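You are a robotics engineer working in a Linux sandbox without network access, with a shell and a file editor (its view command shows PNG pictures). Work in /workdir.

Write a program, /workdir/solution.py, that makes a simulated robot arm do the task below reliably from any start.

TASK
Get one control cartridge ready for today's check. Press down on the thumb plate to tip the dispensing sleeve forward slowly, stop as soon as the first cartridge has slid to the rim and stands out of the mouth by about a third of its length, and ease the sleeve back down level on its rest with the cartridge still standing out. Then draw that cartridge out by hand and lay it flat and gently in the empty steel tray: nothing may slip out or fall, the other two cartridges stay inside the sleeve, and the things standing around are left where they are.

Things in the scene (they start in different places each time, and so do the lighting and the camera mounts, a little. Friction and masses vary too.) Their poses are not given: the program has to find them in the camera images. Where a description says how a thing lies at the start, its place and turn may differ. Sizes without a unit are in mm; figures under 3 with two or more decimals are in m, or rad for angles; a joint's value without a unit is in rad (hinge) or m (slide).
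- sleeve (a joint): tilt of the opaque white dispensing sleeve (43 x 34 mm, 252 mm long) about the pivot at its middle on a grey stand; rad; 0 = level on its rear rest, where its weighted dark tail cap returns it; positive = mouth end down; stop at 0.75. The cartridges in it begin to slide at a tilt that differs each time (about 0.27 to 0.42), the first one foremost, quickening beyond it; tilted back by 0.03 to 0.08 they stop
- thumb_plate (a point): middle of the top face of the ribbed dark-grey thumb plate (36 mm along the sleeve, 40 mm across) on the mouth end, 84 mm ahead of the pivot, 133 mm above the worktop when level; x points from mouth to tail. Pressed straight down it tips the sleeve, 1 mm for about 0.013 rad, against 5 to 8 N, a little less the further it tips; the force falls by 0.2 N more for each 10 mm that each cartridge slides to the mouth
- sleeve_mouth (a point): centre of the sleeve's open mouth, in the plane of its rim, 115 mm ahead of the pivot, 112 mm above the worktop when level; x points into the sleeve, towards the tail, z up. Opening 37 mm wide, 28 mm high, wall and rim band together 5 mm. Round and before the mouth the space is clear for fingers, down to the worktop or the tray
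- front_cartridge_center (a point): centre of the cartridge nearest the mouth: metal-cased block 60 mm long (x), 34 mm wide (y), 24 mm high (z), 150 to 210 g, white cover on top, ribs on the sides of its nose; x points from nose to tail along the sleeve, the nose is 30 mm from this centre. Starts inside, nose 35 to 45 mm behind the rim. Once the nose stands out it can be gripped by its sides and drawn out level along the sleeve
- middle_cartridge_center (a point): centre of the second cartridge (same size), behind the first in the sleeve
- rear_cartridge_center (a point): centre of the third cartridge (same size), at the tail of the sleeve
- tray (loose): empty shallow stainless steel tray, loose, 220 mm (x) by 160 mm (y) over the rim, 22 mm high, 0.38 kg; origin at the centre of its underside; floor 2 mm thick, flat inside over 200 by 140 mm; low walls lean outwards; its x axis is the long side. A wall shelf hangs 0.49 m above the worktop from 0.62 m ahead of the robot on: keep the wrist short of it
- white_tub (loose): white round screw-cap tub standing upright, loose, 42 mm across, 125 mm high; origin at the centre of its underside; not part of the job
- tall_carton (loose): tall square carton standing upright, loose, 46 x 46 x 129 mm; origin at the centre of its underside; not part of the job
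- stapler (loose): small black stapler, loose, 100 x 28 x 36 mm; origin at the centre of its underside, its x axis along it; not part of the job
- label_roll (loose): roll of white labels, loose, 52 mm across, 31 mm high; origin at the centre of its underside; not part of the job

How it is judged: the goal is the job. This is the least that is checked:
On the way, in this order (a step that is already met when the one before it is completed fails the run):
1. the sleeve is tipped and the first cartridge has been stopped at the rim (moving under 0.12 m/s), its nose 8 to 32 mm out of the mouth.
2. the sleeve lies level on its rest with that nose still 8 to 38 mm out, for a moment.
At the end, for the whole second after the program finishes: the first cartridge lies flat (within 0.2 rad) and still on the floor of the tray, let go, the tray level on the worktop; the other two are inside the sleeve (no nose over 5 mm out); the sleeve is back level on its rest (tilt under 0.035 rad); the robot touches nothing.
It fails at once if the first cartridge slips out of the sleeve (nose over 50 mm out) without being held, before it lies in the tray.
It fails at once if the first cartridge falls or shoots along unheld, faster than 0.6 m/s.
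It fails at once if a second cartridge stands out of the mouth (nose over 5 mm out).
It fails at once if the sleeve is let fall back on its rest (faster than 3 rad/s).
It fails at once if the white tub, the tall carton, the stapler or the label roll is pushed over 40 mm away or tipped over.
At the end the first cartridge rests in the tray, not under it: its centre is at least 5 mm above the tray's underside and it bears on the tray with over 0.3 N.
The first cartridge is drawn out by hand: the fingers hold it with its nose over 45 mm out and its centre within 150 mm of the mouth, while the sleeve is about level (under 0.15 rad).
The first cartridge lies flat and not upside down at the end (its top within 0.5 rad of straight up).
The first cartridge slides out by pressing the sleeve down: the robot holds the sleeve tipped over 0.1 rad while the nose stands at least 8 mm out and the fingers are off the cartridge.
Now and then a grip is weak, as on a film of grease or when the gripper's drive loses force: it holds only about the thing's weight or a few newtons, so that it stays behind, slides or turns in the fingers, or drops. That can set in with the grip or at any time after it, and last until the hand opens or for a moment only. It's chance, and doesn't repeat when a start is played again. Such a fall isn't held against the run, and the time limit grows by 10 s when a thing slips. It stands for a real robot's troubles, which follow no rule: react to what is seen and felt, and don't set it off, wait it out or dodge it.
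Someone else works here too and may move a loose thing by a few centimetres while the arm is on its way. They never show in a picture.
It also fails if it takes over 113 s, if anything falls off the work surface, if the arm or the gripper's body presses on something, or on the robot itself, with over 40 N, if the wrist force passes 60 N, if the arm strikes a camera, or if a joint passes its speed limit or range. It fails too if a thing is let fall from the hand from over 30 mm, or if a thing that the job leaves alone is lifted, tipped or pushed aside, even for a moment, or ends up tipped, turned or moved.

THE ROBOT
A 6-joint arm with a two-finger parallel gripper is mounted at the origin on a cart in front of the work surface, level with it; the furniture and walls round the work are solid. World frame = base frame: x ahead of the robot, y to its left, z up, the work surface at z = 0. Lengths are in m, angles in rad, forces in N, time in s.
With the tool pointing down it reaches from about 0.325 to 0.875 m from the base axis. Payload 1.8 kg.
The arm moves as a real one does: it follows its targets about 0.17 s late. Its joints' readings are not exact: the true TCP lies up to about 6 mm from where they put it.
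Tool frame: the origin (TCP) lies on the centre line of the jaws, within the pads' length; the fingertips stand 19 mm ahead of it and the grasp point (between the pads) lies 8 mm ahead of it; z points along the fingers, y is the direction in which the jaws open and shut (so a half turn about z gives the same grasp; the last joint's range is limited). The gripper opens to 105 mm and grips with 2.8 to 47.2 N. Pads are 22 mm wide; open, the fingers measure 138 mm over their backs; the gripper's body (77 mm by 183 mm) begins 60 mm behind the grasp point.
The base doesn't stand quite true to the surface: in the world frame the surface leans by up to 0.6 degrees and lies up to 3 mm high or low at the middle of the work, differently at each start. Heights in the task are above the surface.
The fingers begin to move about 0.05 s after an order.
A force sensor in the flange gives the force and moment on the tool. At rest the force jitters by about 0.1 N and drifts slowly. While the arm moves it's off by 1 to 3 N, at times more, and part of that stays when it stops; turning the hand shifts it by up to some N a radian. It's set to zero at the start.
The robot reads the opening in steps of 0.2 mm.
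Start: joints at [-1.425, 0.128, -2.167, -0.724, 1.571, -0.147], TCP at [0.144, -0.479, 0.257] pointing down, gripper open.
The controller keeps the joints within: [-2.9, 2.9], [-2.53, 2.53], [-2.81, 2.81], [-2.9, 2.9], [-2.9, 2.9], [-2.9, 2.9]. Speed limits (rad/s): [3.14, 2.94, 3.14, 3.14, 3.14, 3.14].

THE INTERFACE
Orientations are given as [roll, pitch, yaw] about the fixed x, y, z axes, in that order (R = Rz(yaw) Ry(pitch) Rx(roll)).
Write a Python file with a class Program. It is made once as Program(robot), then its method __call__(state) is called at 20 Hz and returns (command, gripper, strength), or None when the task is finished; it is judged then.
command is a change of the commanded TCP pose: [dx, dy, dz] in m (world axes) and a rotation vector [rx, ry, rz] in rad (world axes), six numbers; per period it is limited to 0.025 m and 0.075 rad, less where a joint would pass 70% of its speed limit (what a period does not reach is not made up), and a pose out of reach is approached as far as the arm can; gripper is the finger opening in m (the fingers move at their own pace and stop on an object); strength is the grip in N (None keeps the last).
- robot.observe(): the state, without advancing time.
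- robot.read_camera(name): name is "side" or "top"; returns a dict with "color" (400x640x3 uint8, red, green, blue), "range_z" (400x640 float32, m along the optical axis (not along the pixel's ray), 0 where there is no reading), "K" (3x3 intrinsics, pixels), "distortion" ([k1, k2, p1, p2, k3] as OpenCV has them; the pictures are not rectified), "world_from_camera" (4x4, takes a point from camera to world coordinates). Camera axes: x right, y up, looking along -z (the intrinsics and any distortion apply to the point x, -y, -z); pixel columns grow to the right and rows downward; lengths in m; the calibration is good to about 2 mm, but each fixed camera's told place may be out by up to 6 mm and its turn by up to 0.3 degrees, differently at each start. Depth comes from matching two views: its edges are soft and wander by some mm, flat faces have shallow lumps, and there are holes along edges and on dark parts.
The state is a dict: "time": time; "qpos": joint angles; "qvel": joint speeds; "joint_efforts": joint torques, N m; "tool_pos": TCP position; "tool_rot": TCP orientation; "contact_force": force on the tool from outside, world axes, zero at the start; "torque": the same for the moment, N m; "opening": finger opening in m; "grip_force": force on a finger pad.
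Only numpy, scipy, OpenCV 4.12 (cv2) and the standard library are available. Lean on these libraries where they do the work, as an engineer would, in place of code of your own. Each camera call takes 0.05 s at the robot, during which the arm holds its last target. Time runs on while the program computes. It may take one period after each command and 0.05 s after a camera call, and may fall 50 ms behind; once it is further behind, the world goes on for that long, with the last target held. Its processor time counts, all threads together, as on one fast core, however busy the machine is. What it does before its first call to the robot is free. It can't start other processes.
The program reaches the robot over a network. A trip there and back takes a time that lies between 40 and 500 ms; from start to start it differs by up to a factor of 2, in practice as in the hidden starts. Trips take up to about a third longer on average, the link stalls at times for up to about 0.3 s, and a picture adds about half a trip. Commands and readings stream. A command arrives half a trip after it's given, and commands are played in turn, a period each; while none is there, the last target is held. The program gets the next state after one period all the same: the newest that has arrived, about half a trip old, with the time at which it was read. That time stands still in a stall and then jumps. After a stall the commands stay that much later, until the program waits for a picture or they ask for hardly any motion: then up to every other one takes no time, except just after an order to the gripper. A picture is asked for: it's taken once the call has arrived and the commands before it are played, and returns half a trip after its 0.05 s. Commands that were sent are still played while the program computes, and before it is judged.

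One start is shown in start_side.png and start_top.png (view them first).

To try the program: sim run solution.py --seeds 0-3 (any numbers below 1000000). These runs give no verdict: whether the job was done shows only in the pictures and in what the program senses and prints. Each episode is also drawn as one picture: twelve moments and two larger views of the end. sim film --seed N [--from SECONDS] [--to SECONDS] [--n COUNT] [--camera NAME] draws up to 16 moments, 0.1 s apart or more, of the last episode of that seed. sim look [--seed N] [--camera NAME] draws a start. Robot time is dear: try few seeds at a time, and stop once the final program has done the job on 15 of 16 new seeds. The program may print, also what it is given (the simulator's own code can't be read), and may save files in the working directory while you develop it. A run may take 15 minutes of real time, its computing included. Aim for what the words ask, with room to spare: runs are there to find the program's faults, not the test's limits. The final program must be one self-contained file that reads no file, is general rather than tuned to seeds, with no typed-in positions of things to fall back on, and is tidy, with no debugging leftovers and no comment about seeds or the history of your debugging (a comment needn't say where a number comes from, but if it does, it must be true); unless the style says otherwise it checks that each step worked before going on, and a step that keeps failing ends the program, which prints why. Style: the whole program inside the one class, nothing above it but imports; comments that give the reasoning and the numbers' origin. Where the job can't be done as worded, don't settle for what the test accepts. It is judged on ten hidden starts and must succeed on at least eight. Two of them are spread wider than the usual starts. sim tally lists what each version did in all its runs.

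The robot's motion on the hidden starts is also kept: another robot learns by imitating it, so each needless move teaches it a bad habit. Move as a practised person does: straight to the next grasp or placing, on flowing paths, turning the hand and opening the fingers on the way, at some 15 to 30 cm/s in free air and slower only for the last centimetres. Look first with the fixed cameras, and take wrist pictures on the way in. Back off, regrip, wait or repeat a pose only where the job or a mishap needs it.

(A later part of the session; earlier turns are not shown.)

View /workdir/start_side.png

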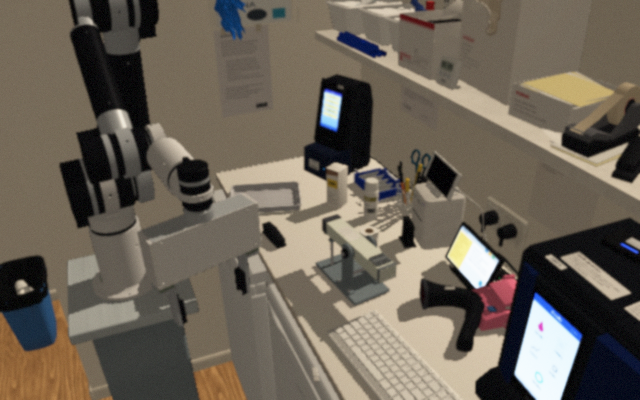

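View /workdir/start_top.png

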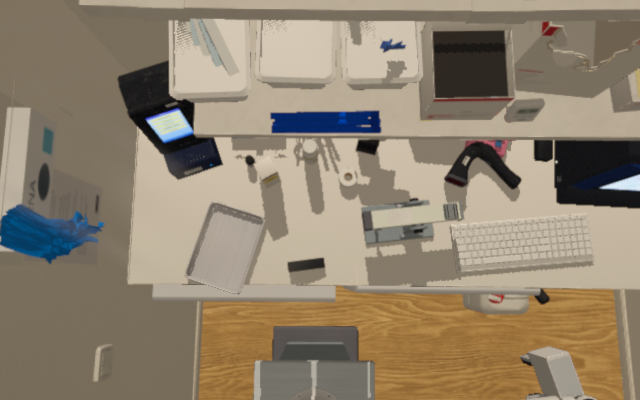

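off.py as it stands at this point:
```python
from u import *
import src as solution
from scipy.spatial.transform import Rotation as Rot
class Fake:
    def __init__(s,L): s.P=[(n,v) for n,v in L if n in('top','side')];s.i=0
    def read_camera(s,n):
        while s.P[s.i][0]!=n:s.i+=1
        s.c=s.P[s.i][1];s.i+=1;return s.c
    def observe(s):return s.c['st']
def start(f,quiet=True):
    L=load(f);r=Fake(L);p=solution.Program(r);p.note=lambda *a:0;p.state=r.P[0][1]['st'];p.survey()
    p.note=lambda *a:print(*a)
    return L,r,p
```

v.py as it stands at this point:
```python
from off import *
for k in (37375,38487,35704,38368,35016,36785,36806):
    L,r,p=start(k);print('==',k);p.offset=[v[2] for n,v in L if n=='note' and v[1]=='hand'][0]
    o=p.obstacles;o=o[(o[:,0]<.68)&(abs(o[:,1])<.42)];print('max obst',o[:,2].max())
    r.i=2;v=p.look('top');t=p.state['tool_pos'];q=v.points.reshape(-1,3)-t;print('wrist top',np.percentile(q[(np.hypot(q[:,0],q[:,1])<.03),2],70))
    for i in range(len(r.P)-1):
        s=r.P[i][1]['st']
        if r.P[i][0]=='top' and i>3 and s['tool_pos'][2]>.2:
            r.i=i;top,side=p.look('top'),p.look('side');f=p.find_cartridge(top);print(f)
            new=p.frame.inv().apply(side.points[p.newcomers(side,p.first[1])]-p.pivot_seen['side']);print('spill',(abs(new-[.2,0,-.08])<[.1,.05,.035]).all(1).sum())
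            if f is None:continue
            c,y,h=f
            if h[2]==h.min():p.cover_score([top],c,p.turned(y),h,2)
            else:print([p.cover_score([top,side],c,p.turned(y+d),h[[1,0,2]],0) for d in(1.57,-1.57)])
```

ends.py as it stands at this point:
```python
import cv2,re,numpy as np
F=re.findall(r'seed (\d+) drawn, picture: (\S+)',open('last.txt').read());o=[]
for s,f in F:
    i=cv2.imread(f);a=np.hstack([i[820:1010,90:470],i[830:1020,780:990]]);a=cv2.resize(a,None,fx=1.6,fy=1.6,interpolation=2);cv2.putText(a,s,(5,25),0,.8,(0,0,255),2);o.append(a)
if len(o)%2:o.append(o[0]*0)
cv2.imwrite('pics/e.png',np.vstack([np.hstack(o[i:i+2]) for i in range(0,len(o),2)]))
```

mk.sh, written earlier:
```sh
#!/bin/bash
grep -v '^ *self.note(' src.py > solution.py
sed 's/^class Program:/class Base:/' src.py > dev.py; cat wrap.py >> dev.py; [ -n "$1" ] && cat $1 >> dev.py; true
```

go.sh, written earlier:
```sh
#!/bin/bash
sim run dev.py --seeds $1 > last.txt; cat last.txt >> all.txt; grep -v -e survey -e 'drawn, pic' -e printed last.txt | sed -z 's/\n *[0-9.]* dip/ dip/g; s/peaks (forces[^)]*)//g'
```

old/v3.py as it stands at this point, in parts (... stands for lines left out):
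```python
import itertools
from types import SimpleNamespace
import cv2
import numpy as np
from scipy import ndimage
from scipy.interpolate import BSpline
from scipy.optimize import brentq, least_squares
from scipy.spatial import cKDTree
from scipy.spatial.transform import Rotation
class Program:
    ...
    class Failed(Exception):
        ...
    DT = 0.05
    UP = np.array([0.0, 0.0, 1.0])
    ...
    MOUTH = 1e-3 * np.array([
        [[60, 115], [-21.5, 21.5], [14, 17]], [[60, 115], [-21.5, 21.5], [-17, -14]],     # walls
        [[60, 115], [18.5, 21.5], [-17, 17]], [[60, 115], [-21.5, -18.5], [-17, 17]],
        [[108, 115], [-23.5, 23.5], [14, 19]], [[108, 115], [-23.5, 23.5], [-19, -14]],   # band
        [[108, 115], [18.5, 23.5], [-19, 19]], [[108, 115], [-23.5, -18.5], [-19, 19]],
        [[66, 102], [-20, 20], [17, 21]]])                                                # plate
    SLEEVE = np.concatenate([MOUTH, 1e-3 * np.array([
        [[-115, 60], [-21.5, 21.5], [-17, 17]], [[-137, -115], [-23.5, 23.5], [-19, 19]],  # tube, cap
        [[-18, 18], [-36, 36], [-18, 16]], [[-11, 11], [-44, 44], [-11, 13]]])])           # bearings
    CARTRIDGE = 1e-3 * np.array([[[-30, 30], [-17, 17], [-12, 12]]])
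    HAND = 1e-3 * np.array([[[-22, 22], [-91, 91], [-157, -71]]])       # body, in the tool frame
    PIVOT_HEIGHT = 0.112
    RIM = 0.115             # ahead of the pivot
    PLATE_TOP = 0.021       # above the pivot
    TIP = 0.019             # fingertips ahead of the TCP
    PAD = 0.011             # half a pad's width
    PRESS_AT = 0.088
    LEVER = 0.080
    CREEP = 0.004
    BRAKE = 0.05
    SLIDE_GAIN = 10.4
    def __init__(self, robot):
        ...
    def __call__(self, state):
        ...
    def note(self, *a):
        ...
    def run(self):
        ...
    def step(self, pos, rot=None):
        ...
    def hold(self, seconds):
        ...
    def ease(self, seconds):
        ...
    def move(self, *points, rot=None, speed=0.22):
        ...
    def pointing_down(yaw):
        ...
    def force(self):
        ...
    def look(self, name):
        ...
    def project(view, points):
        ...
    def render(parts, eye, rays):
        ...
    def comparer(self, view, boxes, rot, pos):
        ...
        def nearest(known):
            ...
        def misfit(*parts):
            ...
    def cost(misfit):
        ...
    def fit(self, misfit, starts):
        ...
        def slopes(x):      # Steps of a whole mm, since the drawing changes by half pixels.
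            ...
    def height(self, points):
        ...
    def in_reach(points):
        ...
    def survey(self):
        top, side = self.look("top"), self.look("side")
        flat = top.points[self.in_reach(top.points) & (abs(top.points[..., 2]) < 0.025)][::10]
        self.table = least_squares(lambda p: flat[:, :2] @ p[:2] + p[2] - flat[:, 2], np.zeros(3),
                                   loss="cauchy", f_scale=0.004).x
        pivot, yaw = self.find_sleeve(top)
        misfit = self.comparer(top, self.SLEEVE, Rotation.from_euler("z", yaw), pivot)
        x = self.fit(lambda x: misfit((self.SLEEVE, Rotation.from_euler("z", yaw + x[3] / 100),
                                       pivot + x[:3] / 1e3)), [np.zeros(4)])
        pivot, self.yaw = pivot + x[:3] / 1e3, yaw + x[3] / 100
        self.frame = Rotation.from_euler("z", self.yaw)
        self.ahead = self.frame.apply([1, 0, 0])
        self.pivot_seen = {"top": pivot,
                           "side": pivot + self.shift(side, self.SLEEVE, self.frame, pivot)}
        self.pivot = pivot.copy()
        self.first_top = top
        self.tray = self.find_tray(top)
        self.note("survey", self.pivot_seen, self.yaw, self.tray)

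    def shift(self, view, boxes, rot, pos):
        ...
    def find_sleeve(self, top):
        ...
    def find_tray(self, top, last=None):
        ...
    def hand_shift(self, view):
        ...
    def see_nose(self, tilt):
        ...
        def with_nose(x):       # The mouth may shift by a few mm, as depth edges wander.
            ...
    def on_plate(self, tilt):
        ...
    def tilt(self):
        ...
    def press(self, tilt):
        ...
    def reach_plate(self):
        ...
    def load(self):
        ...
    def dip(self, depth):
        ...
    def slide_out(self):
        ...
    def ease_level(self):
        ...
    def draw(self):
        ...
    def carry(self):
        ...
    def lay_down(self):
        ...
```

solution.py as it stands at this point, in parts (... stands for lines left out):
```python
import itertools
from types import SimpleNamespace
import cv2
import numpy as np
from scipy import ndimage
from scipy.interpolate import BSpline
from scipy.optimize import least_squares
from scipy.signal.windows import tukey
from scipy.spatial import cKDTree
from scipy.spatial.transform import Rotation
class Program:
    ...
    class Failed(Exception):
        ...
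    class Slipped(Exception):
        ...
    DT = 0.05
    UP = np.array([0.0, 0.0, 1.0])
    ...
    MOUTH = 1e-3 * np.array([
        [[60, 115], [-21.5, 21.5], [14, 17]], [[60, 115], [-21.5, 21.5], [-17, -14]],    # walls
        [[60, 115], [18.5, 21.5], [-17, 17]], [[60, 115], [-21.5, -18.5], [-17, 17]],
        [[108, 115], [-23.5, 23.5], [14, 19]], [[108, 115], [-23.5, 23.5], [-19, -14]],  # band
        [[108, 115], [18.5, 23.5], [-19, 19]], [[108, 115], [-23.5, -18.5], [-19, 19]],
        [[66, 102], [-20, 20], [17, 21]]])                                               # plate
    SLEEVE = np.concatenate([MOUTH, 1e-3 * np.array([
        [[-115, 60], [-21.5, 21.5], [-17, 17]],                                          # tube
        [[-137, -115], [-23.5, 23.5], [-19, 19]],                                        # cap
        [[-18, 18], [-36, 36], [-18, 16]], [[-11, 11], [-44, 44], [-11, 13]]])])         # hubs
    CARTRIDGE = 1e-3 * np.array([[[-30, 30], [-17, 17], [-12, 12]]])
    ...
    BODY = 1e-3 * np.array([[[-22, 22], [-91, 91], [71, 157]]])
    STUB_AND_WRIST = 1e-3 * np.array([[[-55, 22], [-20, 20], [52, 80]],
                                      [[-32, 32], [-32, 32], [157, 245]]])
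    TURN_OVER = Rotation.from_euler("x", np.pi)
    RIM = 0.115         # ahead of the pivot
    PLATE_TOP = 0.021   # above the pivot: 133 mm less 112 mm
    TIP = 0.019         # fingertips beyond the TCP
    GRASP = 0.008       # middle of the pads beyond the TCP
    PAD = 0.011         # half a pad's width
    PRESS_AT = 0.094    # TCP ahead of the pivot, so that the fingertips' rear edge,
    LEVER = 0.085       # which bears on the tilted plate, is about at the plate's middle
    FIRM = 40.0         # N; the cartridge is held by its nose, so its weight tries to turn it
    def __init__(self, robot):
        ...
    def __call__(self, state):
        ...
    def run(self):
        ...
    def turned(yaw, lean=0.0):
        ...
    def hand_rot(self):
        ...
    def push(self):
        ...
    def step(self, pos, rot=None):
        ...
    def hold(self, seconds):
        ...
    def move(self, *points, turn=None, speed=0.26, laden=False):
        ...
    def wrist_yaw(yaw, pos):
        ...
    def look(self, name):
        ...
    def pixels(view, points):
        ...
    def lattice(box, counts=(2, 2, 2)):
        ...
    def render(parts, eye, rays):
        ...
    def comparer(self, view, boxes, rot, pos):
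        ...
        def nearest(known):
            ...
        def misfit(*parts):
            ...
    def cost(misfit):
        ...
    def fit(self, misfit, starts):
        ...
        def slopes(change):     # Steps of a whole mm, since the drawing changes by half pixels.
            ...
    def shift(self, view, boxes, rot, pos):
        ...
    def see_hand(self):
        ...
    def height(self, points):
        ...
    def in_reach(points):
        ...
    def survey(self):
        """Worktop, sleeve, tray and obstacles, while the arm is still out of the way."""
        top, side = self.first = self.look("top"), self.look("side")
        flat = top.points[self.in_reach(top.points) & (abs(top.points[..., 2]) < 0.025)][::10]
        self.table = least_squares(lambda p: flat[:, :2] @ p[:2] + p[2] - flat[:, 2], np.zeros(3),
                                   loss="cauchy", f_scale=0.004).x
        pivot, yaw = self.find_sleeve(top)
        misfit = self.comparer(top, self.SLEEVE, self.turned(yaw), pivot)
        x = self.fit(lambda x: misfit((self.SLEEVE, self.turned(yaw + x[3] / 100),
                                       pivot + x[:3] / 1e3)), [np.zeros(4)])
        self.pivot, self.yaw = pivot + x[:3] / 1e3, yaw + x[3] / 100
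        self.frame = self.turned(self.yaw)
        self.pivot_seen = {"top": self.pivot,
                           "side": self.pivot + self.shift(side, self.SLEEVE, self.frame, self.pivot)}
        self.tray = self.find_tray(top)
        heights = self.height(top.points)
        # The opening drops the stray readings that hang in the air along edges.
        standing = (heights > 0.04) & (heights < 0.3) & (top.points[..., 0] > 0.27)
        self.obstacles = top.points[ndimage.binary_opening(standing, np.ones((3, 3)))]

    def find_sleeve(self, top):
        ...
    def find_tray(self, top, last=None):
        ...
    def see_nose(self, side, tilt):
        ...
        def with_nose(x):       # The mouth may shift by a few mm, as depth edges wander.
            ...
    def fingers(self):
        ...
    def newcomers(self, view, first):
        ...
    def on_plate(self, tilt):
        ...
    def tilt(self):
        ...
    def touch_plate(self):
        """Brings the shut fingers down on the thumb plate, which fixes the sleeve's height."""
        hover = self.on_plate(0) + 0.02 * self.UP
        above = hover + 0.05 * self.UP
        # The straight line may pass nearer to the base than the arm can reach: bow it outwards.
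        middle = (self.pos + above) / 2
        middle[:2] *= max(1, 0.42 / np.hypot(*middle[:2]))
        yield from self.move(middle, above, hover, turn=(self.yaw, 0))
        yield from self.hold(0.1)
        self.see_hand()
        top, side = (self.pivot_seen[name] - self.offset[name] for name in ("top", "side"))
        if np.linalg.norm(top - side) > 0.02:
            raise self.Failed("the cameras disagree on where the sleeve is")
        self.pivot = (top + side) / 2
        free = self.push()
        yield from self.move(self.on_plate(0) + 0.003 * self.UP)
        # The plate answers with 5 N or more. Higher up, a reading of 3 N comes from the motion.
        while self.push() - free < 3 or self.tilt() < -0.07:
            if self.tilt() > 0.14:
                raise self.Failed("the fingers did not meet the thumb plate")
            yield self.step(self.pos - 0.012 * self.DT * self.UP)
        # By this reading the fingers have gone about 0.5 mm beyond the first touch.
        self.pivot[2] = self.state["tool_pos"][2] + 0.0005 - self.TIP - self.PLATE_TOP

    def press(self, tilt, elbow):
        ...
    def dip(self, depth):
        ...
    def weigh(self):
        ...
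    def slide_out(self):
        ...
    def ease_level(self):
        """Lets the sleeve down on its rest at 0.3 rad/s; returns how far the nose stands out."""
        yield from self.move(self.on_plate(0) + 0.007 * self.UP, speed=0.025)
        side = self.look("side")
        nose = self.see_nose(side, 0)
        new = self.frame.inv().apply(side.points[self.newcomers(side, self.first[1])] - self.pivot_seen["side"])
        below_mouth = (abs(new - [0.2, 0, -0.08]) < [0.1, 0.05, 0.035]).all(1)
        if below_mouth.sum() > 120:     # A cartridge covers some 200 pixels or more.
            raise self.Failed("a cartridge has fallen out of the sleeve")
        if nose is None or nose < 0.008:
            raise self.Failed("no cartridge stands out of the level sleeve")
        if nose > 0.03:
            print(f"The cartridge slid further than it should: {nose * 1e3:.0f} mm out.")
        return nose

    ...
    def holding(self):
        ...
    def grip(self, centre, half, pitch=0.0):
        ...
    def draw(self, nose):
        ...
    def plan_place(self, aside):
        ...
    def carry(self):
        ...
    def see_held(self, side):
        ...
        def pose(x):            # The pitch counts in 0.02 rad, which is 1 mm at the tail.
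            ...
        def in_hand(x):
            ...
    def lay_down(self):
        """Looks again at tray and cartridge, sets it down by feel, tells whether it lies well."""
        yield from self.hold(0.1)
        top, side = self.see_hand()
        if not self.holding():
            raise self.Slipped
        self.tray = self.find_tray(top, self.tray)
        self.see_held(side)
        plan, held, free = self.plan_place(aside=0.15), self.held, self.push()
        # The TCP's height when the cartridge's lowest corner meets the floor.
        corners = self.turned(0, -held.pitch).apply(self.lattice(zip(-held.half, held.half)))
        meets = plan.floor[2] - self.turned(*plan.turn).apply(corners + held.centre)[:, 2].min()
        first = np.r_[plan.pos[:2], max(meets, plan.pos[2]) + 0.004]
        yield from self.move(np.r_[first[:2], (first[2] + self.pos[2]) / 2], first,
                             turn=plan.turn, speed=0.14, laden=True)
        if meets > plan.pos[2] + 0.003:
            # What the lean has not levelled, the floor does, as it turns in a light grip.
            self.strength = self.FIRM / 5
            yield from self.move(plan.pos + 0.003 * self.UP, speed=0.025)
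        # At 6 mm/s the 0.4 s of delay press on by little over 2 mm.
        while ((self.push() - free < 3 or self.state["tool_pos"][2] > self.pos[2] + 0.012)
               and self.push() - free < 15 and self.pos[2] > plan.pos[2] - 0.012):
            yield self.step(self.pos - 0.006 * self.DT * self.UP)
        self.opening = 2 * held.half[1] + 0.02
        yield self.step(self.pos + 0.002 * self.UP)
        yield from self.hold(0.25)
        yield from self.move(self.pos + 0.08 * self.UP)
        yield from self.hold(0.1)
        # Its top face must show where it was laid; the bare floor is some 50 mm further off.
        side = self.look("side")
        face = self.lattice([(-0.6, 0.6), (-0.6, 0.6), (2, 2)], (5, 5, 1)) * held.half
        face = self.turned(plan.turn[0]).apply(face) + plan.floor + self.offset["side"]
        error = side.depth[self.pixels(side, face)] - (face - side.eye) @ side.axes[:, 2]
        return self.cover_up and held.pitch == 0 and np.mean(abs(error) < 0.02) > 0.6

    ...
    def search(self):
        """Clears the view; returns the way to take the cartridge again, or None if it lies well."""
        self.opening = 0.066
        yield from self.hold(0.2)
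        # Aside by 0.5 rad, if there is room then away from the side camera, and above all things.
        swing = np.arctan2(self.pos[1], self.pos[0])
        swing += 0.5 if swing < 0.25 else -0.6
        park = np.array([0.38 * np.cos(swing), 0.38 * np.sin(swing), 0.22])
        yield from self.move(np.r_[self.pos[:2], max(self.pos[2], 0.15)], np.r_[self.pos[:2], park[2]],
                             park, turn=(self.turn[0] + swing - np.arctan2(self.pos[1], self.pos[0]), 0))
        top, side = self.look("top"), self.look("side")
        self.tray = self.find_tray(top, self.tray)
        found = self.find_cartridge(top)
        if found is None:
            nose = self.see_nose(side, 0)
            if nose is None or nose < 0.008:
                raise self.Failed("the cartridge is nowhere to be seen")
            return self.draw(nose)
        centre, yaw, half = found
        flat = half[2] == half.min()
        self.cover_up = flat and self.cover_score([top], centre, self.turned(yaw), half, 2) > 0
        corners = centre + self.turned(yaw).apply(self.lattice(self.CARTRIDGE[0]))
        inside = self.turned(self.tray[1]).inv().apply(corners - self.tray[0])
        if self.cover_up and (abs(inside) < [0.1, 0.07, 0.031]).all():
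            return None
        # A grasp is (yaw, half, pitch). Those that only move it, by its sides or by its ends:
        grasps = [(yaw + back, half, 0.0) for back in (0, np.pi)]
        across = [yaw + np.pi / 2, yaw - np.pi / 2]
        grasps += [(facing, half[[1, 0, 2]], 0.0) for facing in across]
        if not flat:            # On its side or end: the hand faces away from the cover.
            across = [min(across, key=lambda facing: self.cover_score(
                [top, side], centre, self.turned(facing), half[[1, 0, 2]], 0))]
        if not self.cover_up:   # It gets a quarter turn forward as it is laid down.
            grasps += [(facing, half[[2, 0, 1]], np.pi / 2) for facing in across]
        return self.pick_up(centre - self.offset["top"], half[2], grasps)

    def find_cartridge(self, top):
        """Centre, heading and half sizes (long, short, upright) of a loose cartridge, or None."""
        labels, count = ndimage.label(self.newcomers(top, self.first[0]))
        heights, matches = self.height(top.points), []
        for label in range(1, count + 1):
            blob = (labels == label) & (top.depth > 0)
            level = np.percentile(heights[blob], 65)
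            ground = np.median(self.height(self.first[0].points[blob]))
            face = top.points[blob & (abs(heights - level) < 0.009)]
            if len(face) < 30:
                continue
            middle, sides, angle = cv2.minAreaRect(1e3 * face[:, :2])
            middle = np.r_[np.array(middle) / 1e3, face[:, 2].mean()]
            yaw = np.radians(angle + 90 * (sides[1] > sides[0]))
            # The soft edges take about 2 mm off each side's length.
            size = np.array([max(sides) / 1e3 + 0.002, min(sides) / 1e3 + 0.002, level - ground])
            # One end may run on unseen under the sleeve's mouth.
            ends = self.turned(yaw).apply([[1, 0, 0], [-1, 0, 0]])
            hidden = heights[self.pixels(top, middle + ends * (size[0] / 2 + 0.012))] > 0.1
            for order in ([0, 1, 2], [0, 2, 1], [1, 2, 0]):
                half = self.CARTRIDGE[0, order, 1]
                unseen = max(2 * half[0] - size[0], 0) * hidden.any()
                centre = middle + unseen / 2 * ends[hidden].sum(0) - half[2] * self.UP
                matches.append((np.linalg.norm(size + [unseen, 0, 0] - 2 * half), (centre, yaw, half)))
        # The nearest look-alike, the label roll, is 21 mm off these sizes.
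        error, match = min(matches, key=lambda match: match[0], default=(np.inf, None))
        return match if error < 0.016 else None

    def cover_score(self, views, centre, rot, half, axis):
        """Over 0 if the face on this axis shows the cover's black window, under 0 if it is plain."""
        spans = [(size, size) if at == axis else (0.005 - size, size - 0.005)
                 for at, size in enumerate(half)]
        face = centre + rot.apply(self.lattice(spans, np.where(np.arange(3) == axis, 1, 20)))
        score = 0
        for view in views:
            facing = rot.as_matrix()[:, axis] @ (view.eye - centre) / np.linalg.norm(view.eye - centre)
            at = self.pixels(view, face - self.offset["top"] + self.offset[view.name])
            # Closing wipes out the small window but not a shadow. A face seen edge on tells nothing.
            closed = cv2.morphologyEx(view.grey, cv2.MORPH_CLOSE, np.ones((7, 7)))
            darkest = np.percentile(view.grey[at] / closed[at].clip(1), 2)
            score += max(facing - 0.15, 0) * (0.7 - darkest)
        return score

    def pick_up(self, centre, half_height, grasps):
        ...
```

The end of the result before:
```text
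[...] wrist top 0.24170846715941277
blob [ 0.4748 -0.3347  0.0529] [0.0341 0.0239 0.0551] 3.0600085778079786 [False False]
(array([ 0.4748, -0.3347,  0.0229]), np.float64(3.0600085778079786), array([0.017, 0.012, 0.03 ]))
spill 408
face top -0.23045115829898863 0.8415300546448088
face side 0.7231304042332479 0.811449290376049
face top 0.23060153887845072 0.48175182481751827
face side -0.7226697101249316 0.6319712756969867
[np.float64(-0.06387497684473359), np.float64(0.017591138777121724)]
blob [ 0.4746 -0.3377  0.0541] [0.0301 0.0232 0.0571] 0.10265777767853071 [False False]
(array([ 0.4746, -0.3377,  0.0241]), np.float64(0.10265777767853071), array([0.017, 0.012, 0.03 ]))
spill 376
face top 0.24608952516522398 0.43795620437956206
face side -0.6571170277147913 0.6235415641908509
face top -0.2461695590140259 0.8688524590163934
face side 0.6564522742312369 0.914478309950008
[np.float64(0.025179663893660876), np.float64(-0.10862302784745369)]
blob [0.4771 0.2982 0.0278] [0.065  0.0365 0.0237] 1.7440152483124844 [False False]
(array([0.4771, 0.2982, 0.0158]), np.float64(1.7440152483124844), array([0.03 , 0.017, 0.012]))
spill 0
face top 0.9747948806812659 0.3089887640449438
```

```bash
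cd /workdir; python3 - <<'E'
s=open('src.py').read()
def r(a,b):
    global s
    assert a in s,a
    s=s.replace(a,b)
r("            score += max(facing - 0.15, 0) * (0.7 - darkest)","            # The window gives 0.3 to 0.5; ribs and plain metal give 0.62 or more.\n            score += max(facing - 0.15, 0) * (0.58 - darkest)")
r("        self.see_hand()\n        top, side = (","        _, self.before_press = self.see_hand()\n        top, side = (")
r('''        new = self.frame.inv().apply(side.points[self.newcomers(side, self.first[1])] - self.pivot_seen["side"])
        below_mouth = (abs(new - [0.2, 0, -0.08]) < [0.1, 0.05, 0.035]).all(1)''','''        new = side.points[self.newcomers(side, self.before_press)] - self.pivot_seen["side"]
        below_mouth = (abs(new @ self.frame.as_matrix() - [0.2, 0, -0.08]) < [0.1, 0.05, 0.035]).all(1)''')
r('top, side = self.first = self.look("top"), self.look("side")','top, side = self.look("top"), self.look("side")\n        self.first_top = top')
s=s.replace("self.first[0]","self.first_top")
open('src.py','w').write(s)
E
./mk.sh; cat > v.py <<'E'
from off import *
for k in (38487,36806):
    L,r,p=start(k);o=p.obstacles;o=o[(o[:,0]<.68)&(abs(o[:,1])<.42)&(o[:,2]>.16)];print(len(o),o.min(0),o.max(0))
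L,r,p=start(35704);r.i=1;f=p.look('side')
for i in range(len(r.P)):
    if r.P[i][0]=='side' and i>3 and r.P[i][1]['st']['tool_pos'][2]>.2: r.i=i;v=p.look('side');print(v.points[p.newcomers(v,f)].shape)
E
python3 v.py; ./go.sh 100-107 | grep -v -e ' [0-9] [0-9]* dip' -e ' plan ' -e touch; python3 ends.py
```

View /workdir/pics/e.png

```text
3 [ 0.6728 -0.0288  0.2788] [ 0.6768 -0.0239  0.2944]
2 [ 0.6777 -0.1036  0.2807] [0.6779 0.2641 0.3008]
(260, 3)
seed 100: ran (37.34 s, 0.5 s of it while the program computed)
  : {'wrist_N': 12.79, 'joint_speed': 0.25}
    0.52 tray score 0.6858 (74, 172) 0.0349
    5.14 hand {'top': array([-0.0055, -0.0092,  0.0022]), 'side': array([-0.003 , -0.0029, -0.0038])} disagree [-0.4117  4.442  -4.4184]
    9.58 nose 0.1421 [-19.9  -1.5  -0.6   2.5] -1 60 dip 0.355 F 6.44 moved -0.7 -0.7
    15.05 nose 0.2254 [-11.   -1.3  -0.6   1.4] 35 57 dip 0.455 F 4.44 moved 28.4 28.4
    16.43 nose 0.1766 [-5.5 -1.  -0.3  2.4] 71 62 dip 0.4064 F 4.4 moved 5.4 0.6
    17.75 nose 0.1766 [-1.5 -0.8  0.2  1.8] 94 64 dip 0.4018 F 4.41 moved 4.0 -0.1
    19.15 nose 0.1733 [-1.3 -1.6  0.2  2.1] 92 58 dip 0.4007 F 3.81 moved 0.2 9.2
    20.52 nose 0.1799 [ 3.9 -0.7 -0.4  1.6] 104 55 dip 0.4076 F 3.69 moved 5.2 1.8
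    21.92 nose 0.1799 [ 8.1 -0.1 -1.1  1.8] 126 65 dip 0.4038 F 3.56 moved 4.2 2.0
    23.32 nose 0.1762 [12.3 -0.3  0.4  2.2] 152 65 dip 0.4022 F 3.31 moved 4.2 3.8
    24.71 nose 0.1745 [20.9 -0.6 -0.8 -0.2] 232 59
    26.57 nose 0 [21.4 -0.7 -1.2  0.6] 220 67
    26.57 spill 0
    28.33 grip [-0.024  -0.0002 -0.0123] 0.0342 39.5563 [0.0188 0.5691 0.0751]
    32.36 tray score 0.3483 (74, 172) 0.0349
    32.36 held [0.1435 0.6915 2.5404] 256 273
    34.45 down [-0.0005 -0.0006  0.0015] 4.5502 0.0342
    35.97 lies [-0.0064 -0.0011  0.0042]
    log 0.35003
seed 101: ran (38.18 s, 1.06 s of it while the program computed)
  : {'wrist_N': 11.39, 'joint_speed': 0.2}
    0.53 tray score 0.6707 (71, 279) -0.1047
    3.89 hand {'top': array([-0.002 , -0.0026,  0.0004]), 'side': array([-0.003 , -0.0037,  0.0017])} disagree [-0.7109  1.7458 -1.6028]
    20.56 nose 0.2395 [ 4.2 -0.4 -0.5 -0.9] 125 90 dip 0.46 F 3.63 moved 16.2 16.2
    21.92 nose 0.2043 [ 7.9 -0.7 -0.3 -0.6] 198 112 dip 0.4297 F 3.51 moved 3.8 1.9
    23.34 nose 0.2068 [11.3 -0.6 -0.5 -1.9] 267 106 dip 0.4293 F 3.08 moved 3.4 6.6
    24.66 nose 0.2024 [15.4 -0.5 -1.4 -0.1] 386 109
    26.51 nose 0 [14.4 -0.2 -1.3 -0.4] 409 127
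    26.51 spill 0
    28.34 grip [-0.0319 -0.0001 -0.0128] 0.0338 39.9133 [-8.8578  1.0358  1.472 ]
    33.45 tray score 0.4154 (70, 279) -0.1047
    33.45 held [-0.0917  1.1142  1.9474] 145 164
    35.31 down [ 0.     -0.0006  0.0038] 5.9998 0.0338
    36.77 lies [-0.0111 -0.0078 -0.0033]
    log 0.34020
seed 102: ran (29.13 s, 0.48 s of it while the program computed)
  : {'wrist_N': 16.06, 'joint_speed': 0.23}; upsets: ['tray was moved 26 mm at 21.7 s']
    0.68 tray score 0.6598 (75, 165) -0.1745
    5.42 hand {'top': array([0.0003, 0.0022, 0.0099]), 'side': array([-0.0005, -0.0071, -0.0059])} disagree [ 1.4544  3.9042 -0.2043]
    11.73 nose 0.152 [-16.3   0.4  -1.   -1.2] 12 85 dip 0.38 F 5.02 moved 12.4 12.4
    13.31 nose 0.134 [-15.   0.   0.  -0.] 20 94 dip 0.3625 F 4.97 moved 0.7 0.7
    14.78 nose 0.1439 [-12.4   0.2  -1.2   0.6] 29 82 dip 0.3726 F 4.83 moved 2.3 2.3
    16.36 nose 0.1547 [23.   0.5  0.1 -0.3] 312 94
    18.14 nose 0 [22.6  0.8 -0.7  2. ] 276 78
    18.14 spill 0
    20.00 grip [-0.023   0.0012 -0.0112] 0.034 39.7905 [-4.3748 -0.8216 -0.2731]
    23.53 tray score 0.3146 (69, 166) -0.2443
    23.53 held [0.0508 0.3735 0.3519] 213 217
    26.14 down [-0.0005 -0.0002 -0.001 ] 4.6202 0.034
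    27.71 lies [-0.0014  0.0033  0.0101]
    log 0.37927
seed 103: ran (36.13 s, 0.89 s of it while the program computed)
  : {'wrist_N': 12.54, 'joint_speed': 0.26}; upsets: ['tray was moved 18 mm at 27.0 s']
    0.53 tray score 0.6593 (66, 279) 0.1745
    4.17 hand {'top': array([-0.0004,  0.0068, -0.001 ]), 'side': array([-0.0079,  0.0044,  0.0073])} disagree [-3.4011  2.2566 -3.8186]
    12.93 nose 0.2036 [-7.2 -1.4  1.9  1.1] 17 99 dip 0.43 F 4.39 moved 23.5 23.5
    14.32 nose 0.1652 [-5.2 -1.5  1.7  1.3] 38 106 dip 0.3932 F 4.33 moved 1.0 1.0
    15.74 nose 0.1788 [ 5.4 -0.4  0.7  1.6] 123 96 dip 0.3995 F 3.53 moved 10.6 12.3
    17.12 nose 0.1563 [7.5 0.2 1.8 2.1] 174 105 dip 0.382 F 3.34 moved 2.1 2.9
    18.65 nose 0.1618 [13.3 -0.   0.8  1.4] 305 116 dip 0.3858 F 3.49 moved 5.8 -2.2
    20.04 nose 0.1581 [17.9 -0.5  0.6  1.8] 410 111
    21.77 nose 0 [17.8 -0.8  0.8  0.6] 395 109
    21.77 spill 0
    23.52 grip [-0.028  -0.0004 -0.0127] 0.0338 39.9668 [ 0.1585 -1.1916 -0.6442]
    28.33 tray score 0.3688 (66, 275) 0.1745
    28.33 held [-0.0793  2.1678  2.9434] 173 206
    30.30 down [-0.0001  0.0004  0.0034] 4.4532 0.0338
    31.76 lies [-0.0269 -0.0227 -0.0151]
    34.63 tray score 0.6046 (66, 275) 0.1745
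    34.63 blob [0.4802 0.2187 0.0184] [0.0588 0.0378 0.0242] 1.8109 [False False]
    34.63 face top 0.983 0.3978
    log 0.35310
seed 104: ran (31.81 s, 0.51 s of it while the program computed)
  : {'wrist_N': 12.2, 'joint_speed': 0.25}
    0.56 tray score 0.6335 (71, 197) 0.2443
    4.76 hand {'top': array([-0.0068, -0.0007, -0.002 ]), 'side': array([-0.0019,  0.001 , -0.0024])} disagree [ 0.8539  0.7396 -2.5941]
    11.99 nose 0.1455 [-13.6  -1.8   0.9   2.3] 34 77 dip 0.3817 F 5.21 moved 14.7 14.7
    13.38 nose 0.1168 [-15.   -1.7   1.3   1.9] 36 75 dip 0.3539 F 4.82 moved -1.4 5.9
    14.75 nose 0.1222 [-12.4  -0.9  -0.3   1.5] 46 71 dip 0.3611 F 4.78 moved 2.6 0.6
    16.10 nose 0.1251 [-10.2  -1.3   0.3   2.1] 62 76 dip 0.3636 F 5.04 moved 2.2 -4.0
    17.46 nose 0.13 [-6.  -1.2  1.   1.6] 88 70 dip 0.3672 F 4.38 moved 4.2 10.2
    18.87 nose 0.1392 [12.5 -0.8 -0.7  1.1] 197 71 dip 0.3656 F 3.36 moved 18.5 15.7
    20.25 nose 0.103 [15.9 -0.6  0.2  1.3] 236 79
    21.88 nose 0 [13.7 -0.6  1.   0.2] 225 84
    21.88 spill 0
    23.63 grip [-0.0319 -0.0003 -0.0126] 0.0338 40.437 [-0.2421 -1.2373  0.6661]
    26.37 tray score 0.3391 (71, 197) 0.1745
    26.37 held [ 0.02    1.9768 -0.3264] 213 224
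    28.99 down [ 0.0004 -0.0008 -0.0009] 4.9077 0.0336
    30.43 lies [-0.0052  0.0004  0.005 ]
    log 0.35536
seed 105: ran (27.21 s, 0.67 s of it while the program computed)
  : {'wrist_N': 13.6, 'joint_speed': 0.26}; upsets: ['tray was moved 29 mm at 17.3 s']
    0.53 tray score 0.6883 (77, 168) 0.0349
    4.70 hand {'top': array([0.0031, 0.0076, 0.0057]), 'side': array([ 0.0052, -0.0045, -0.0033])} disagree [ 1.0117  2.6421 -6.4268]
    12.07 nose 0.1798 [39.9  0.7  0.8 -2.1] 569 100
    13.98 nose 0 [43.5  0.9  2.3 -2.7] 544 113
    13.98 spill 0
    The cartridge slid further than it should: 43 mm out.
    15.83 grip [-0.0021 -0.0003 -0.0126] 0.0338 39.915 [ 0.9794 -0.7376  0.2088]
    18.73 tray score 0.2956 (83, 173) -0.0349
    18.73 held [-0.2148 -2.7273 -2.2225] 227 286
    21.28 down [-0.0006 -0.0002 -0.0011] 3.2798 0.0338
    22.93 lies [-0.0033  0.0022  0.0047]
    25.74 tray score 0.6769 (83, 173) 0.0349
    25.74 blob [ 0.5155 -0.2226  0.0264] [0.059  0.0348 0.0238] 1.7099 [False False]
    25.74 face top 0.9802 0.3807
    log 0.36689
seed 106: ran (39.18 s, 0.83 s of it while the program computed)
  : {'wrist_N': 10.98, 'joint_speed': 0.21}
    0.53 tray score 0.6972 (72, 297) -0.3142
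    4.25 hand {'top': array([-0.005 , -0.0063, -0.0031]), 'side': array([-0.0005, -0.0012, -0.0038])} disagree [-2.0091  2.0212 -1.3603]
    19.82 nose 0.2502 [ 2.9 -0.8 -0.1 -0.3] 113 89 dip 0.4714 F 3.61 moved 15.2 15.2
    21.18 nose 0.217 [7.7 0.1 0.4 0.7] 185 94 dip 0.4425 F 3.03 moved 4.9 9.0
    22.50 nose 0.2136 [ 8.4  0.5 -0.2  0.1] 197 89 dip 0.4393 F 3.0 moved 0.7 0.4
    23.91 nose 0.2243 [ 9.5  0.1 -0.4  0.8] 214 91 dip 0.4459 F 3.14 moved 1.1 -2.2
    25.33 nose 0.2259 [21.6 -0.5  0.3  0.7] 486 90
    27.31 nose 0 [23.5 -0.1  0.1  0.8] 523 103
    27.31 spill 0
    29.07 grip [-0.0228 -0.001  -0.0132] 0.034 39.7297 [-4.9321  0.6161  2.2624]
    34.02 tray score 0.3625 (73, 297) -0.3142
    34.02 held [ 0.0803 -0.8781  2.3184] 111 116
    36.29 down [ 0.0004 -0.0005  0.0018] 4.1606 0.034
    37.80 lies [-0.0178 -0.0129 -0.0066]
    log 0.33123
seed 107: ran (31.83 s, 0.57 s of it while the program computed)
  : {'wrist_N': 16.75, 'joint_speed': 0.21}
    0.51 tray score 0.6821 (72, 186) 0.8727
    4.74 hand {'top': array([-0.0024, -0.0045,  0.0004]), 'side': array([-0.0031,  0.0046, -0.0031])} disagree [ 0.6703  3.0419 -0.0465]
    14.58 nose 0.1766 [-7.1 -1.   0.6  1.5] 37 96 dip 0.4013 F 4.27 moved 12.6 12.6
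    15.94 nose 0.1548 [ 2.1 -0.4  1.   1.8] 90 103 dip 0.3787 F 3.86 moved 9.3 6.3
    17.32 nose 0.1392 [ 5.8 -0.5  1.7  2. ] 125 93 dip 0.3646 F 3.44 moved 3.7 6.4
    18.66 nose 0.1356 [9.6 0.2 0.2 1. ] 144 104 dip 0.3643 F 3.01 moved 3.8 6.7
    20.11 nose 0.1424 [22.3 -0.7  0.4  0.7] 302 103
    21.76 nose 0 [22.3 -0.1 -1.   0.4] 275 95
    21.76 spill 0
    23.52 grip [-0.0234 -0.0002 -0.0125] 0.034 40.1276 [-4.6089 -2.7149  1.4207]
    26.02 tray score 0.4365 (73, 186) 0.8727
    26.02 held [-0.0636  0.6818  0.1064] 136 142
    28.90 down [ 0.0003 -0.0013 -0.0018] 5.074 0.0338
    30.46 lies [0.0068 0.0108 0.0136]
    log 0.35461
8 run
```

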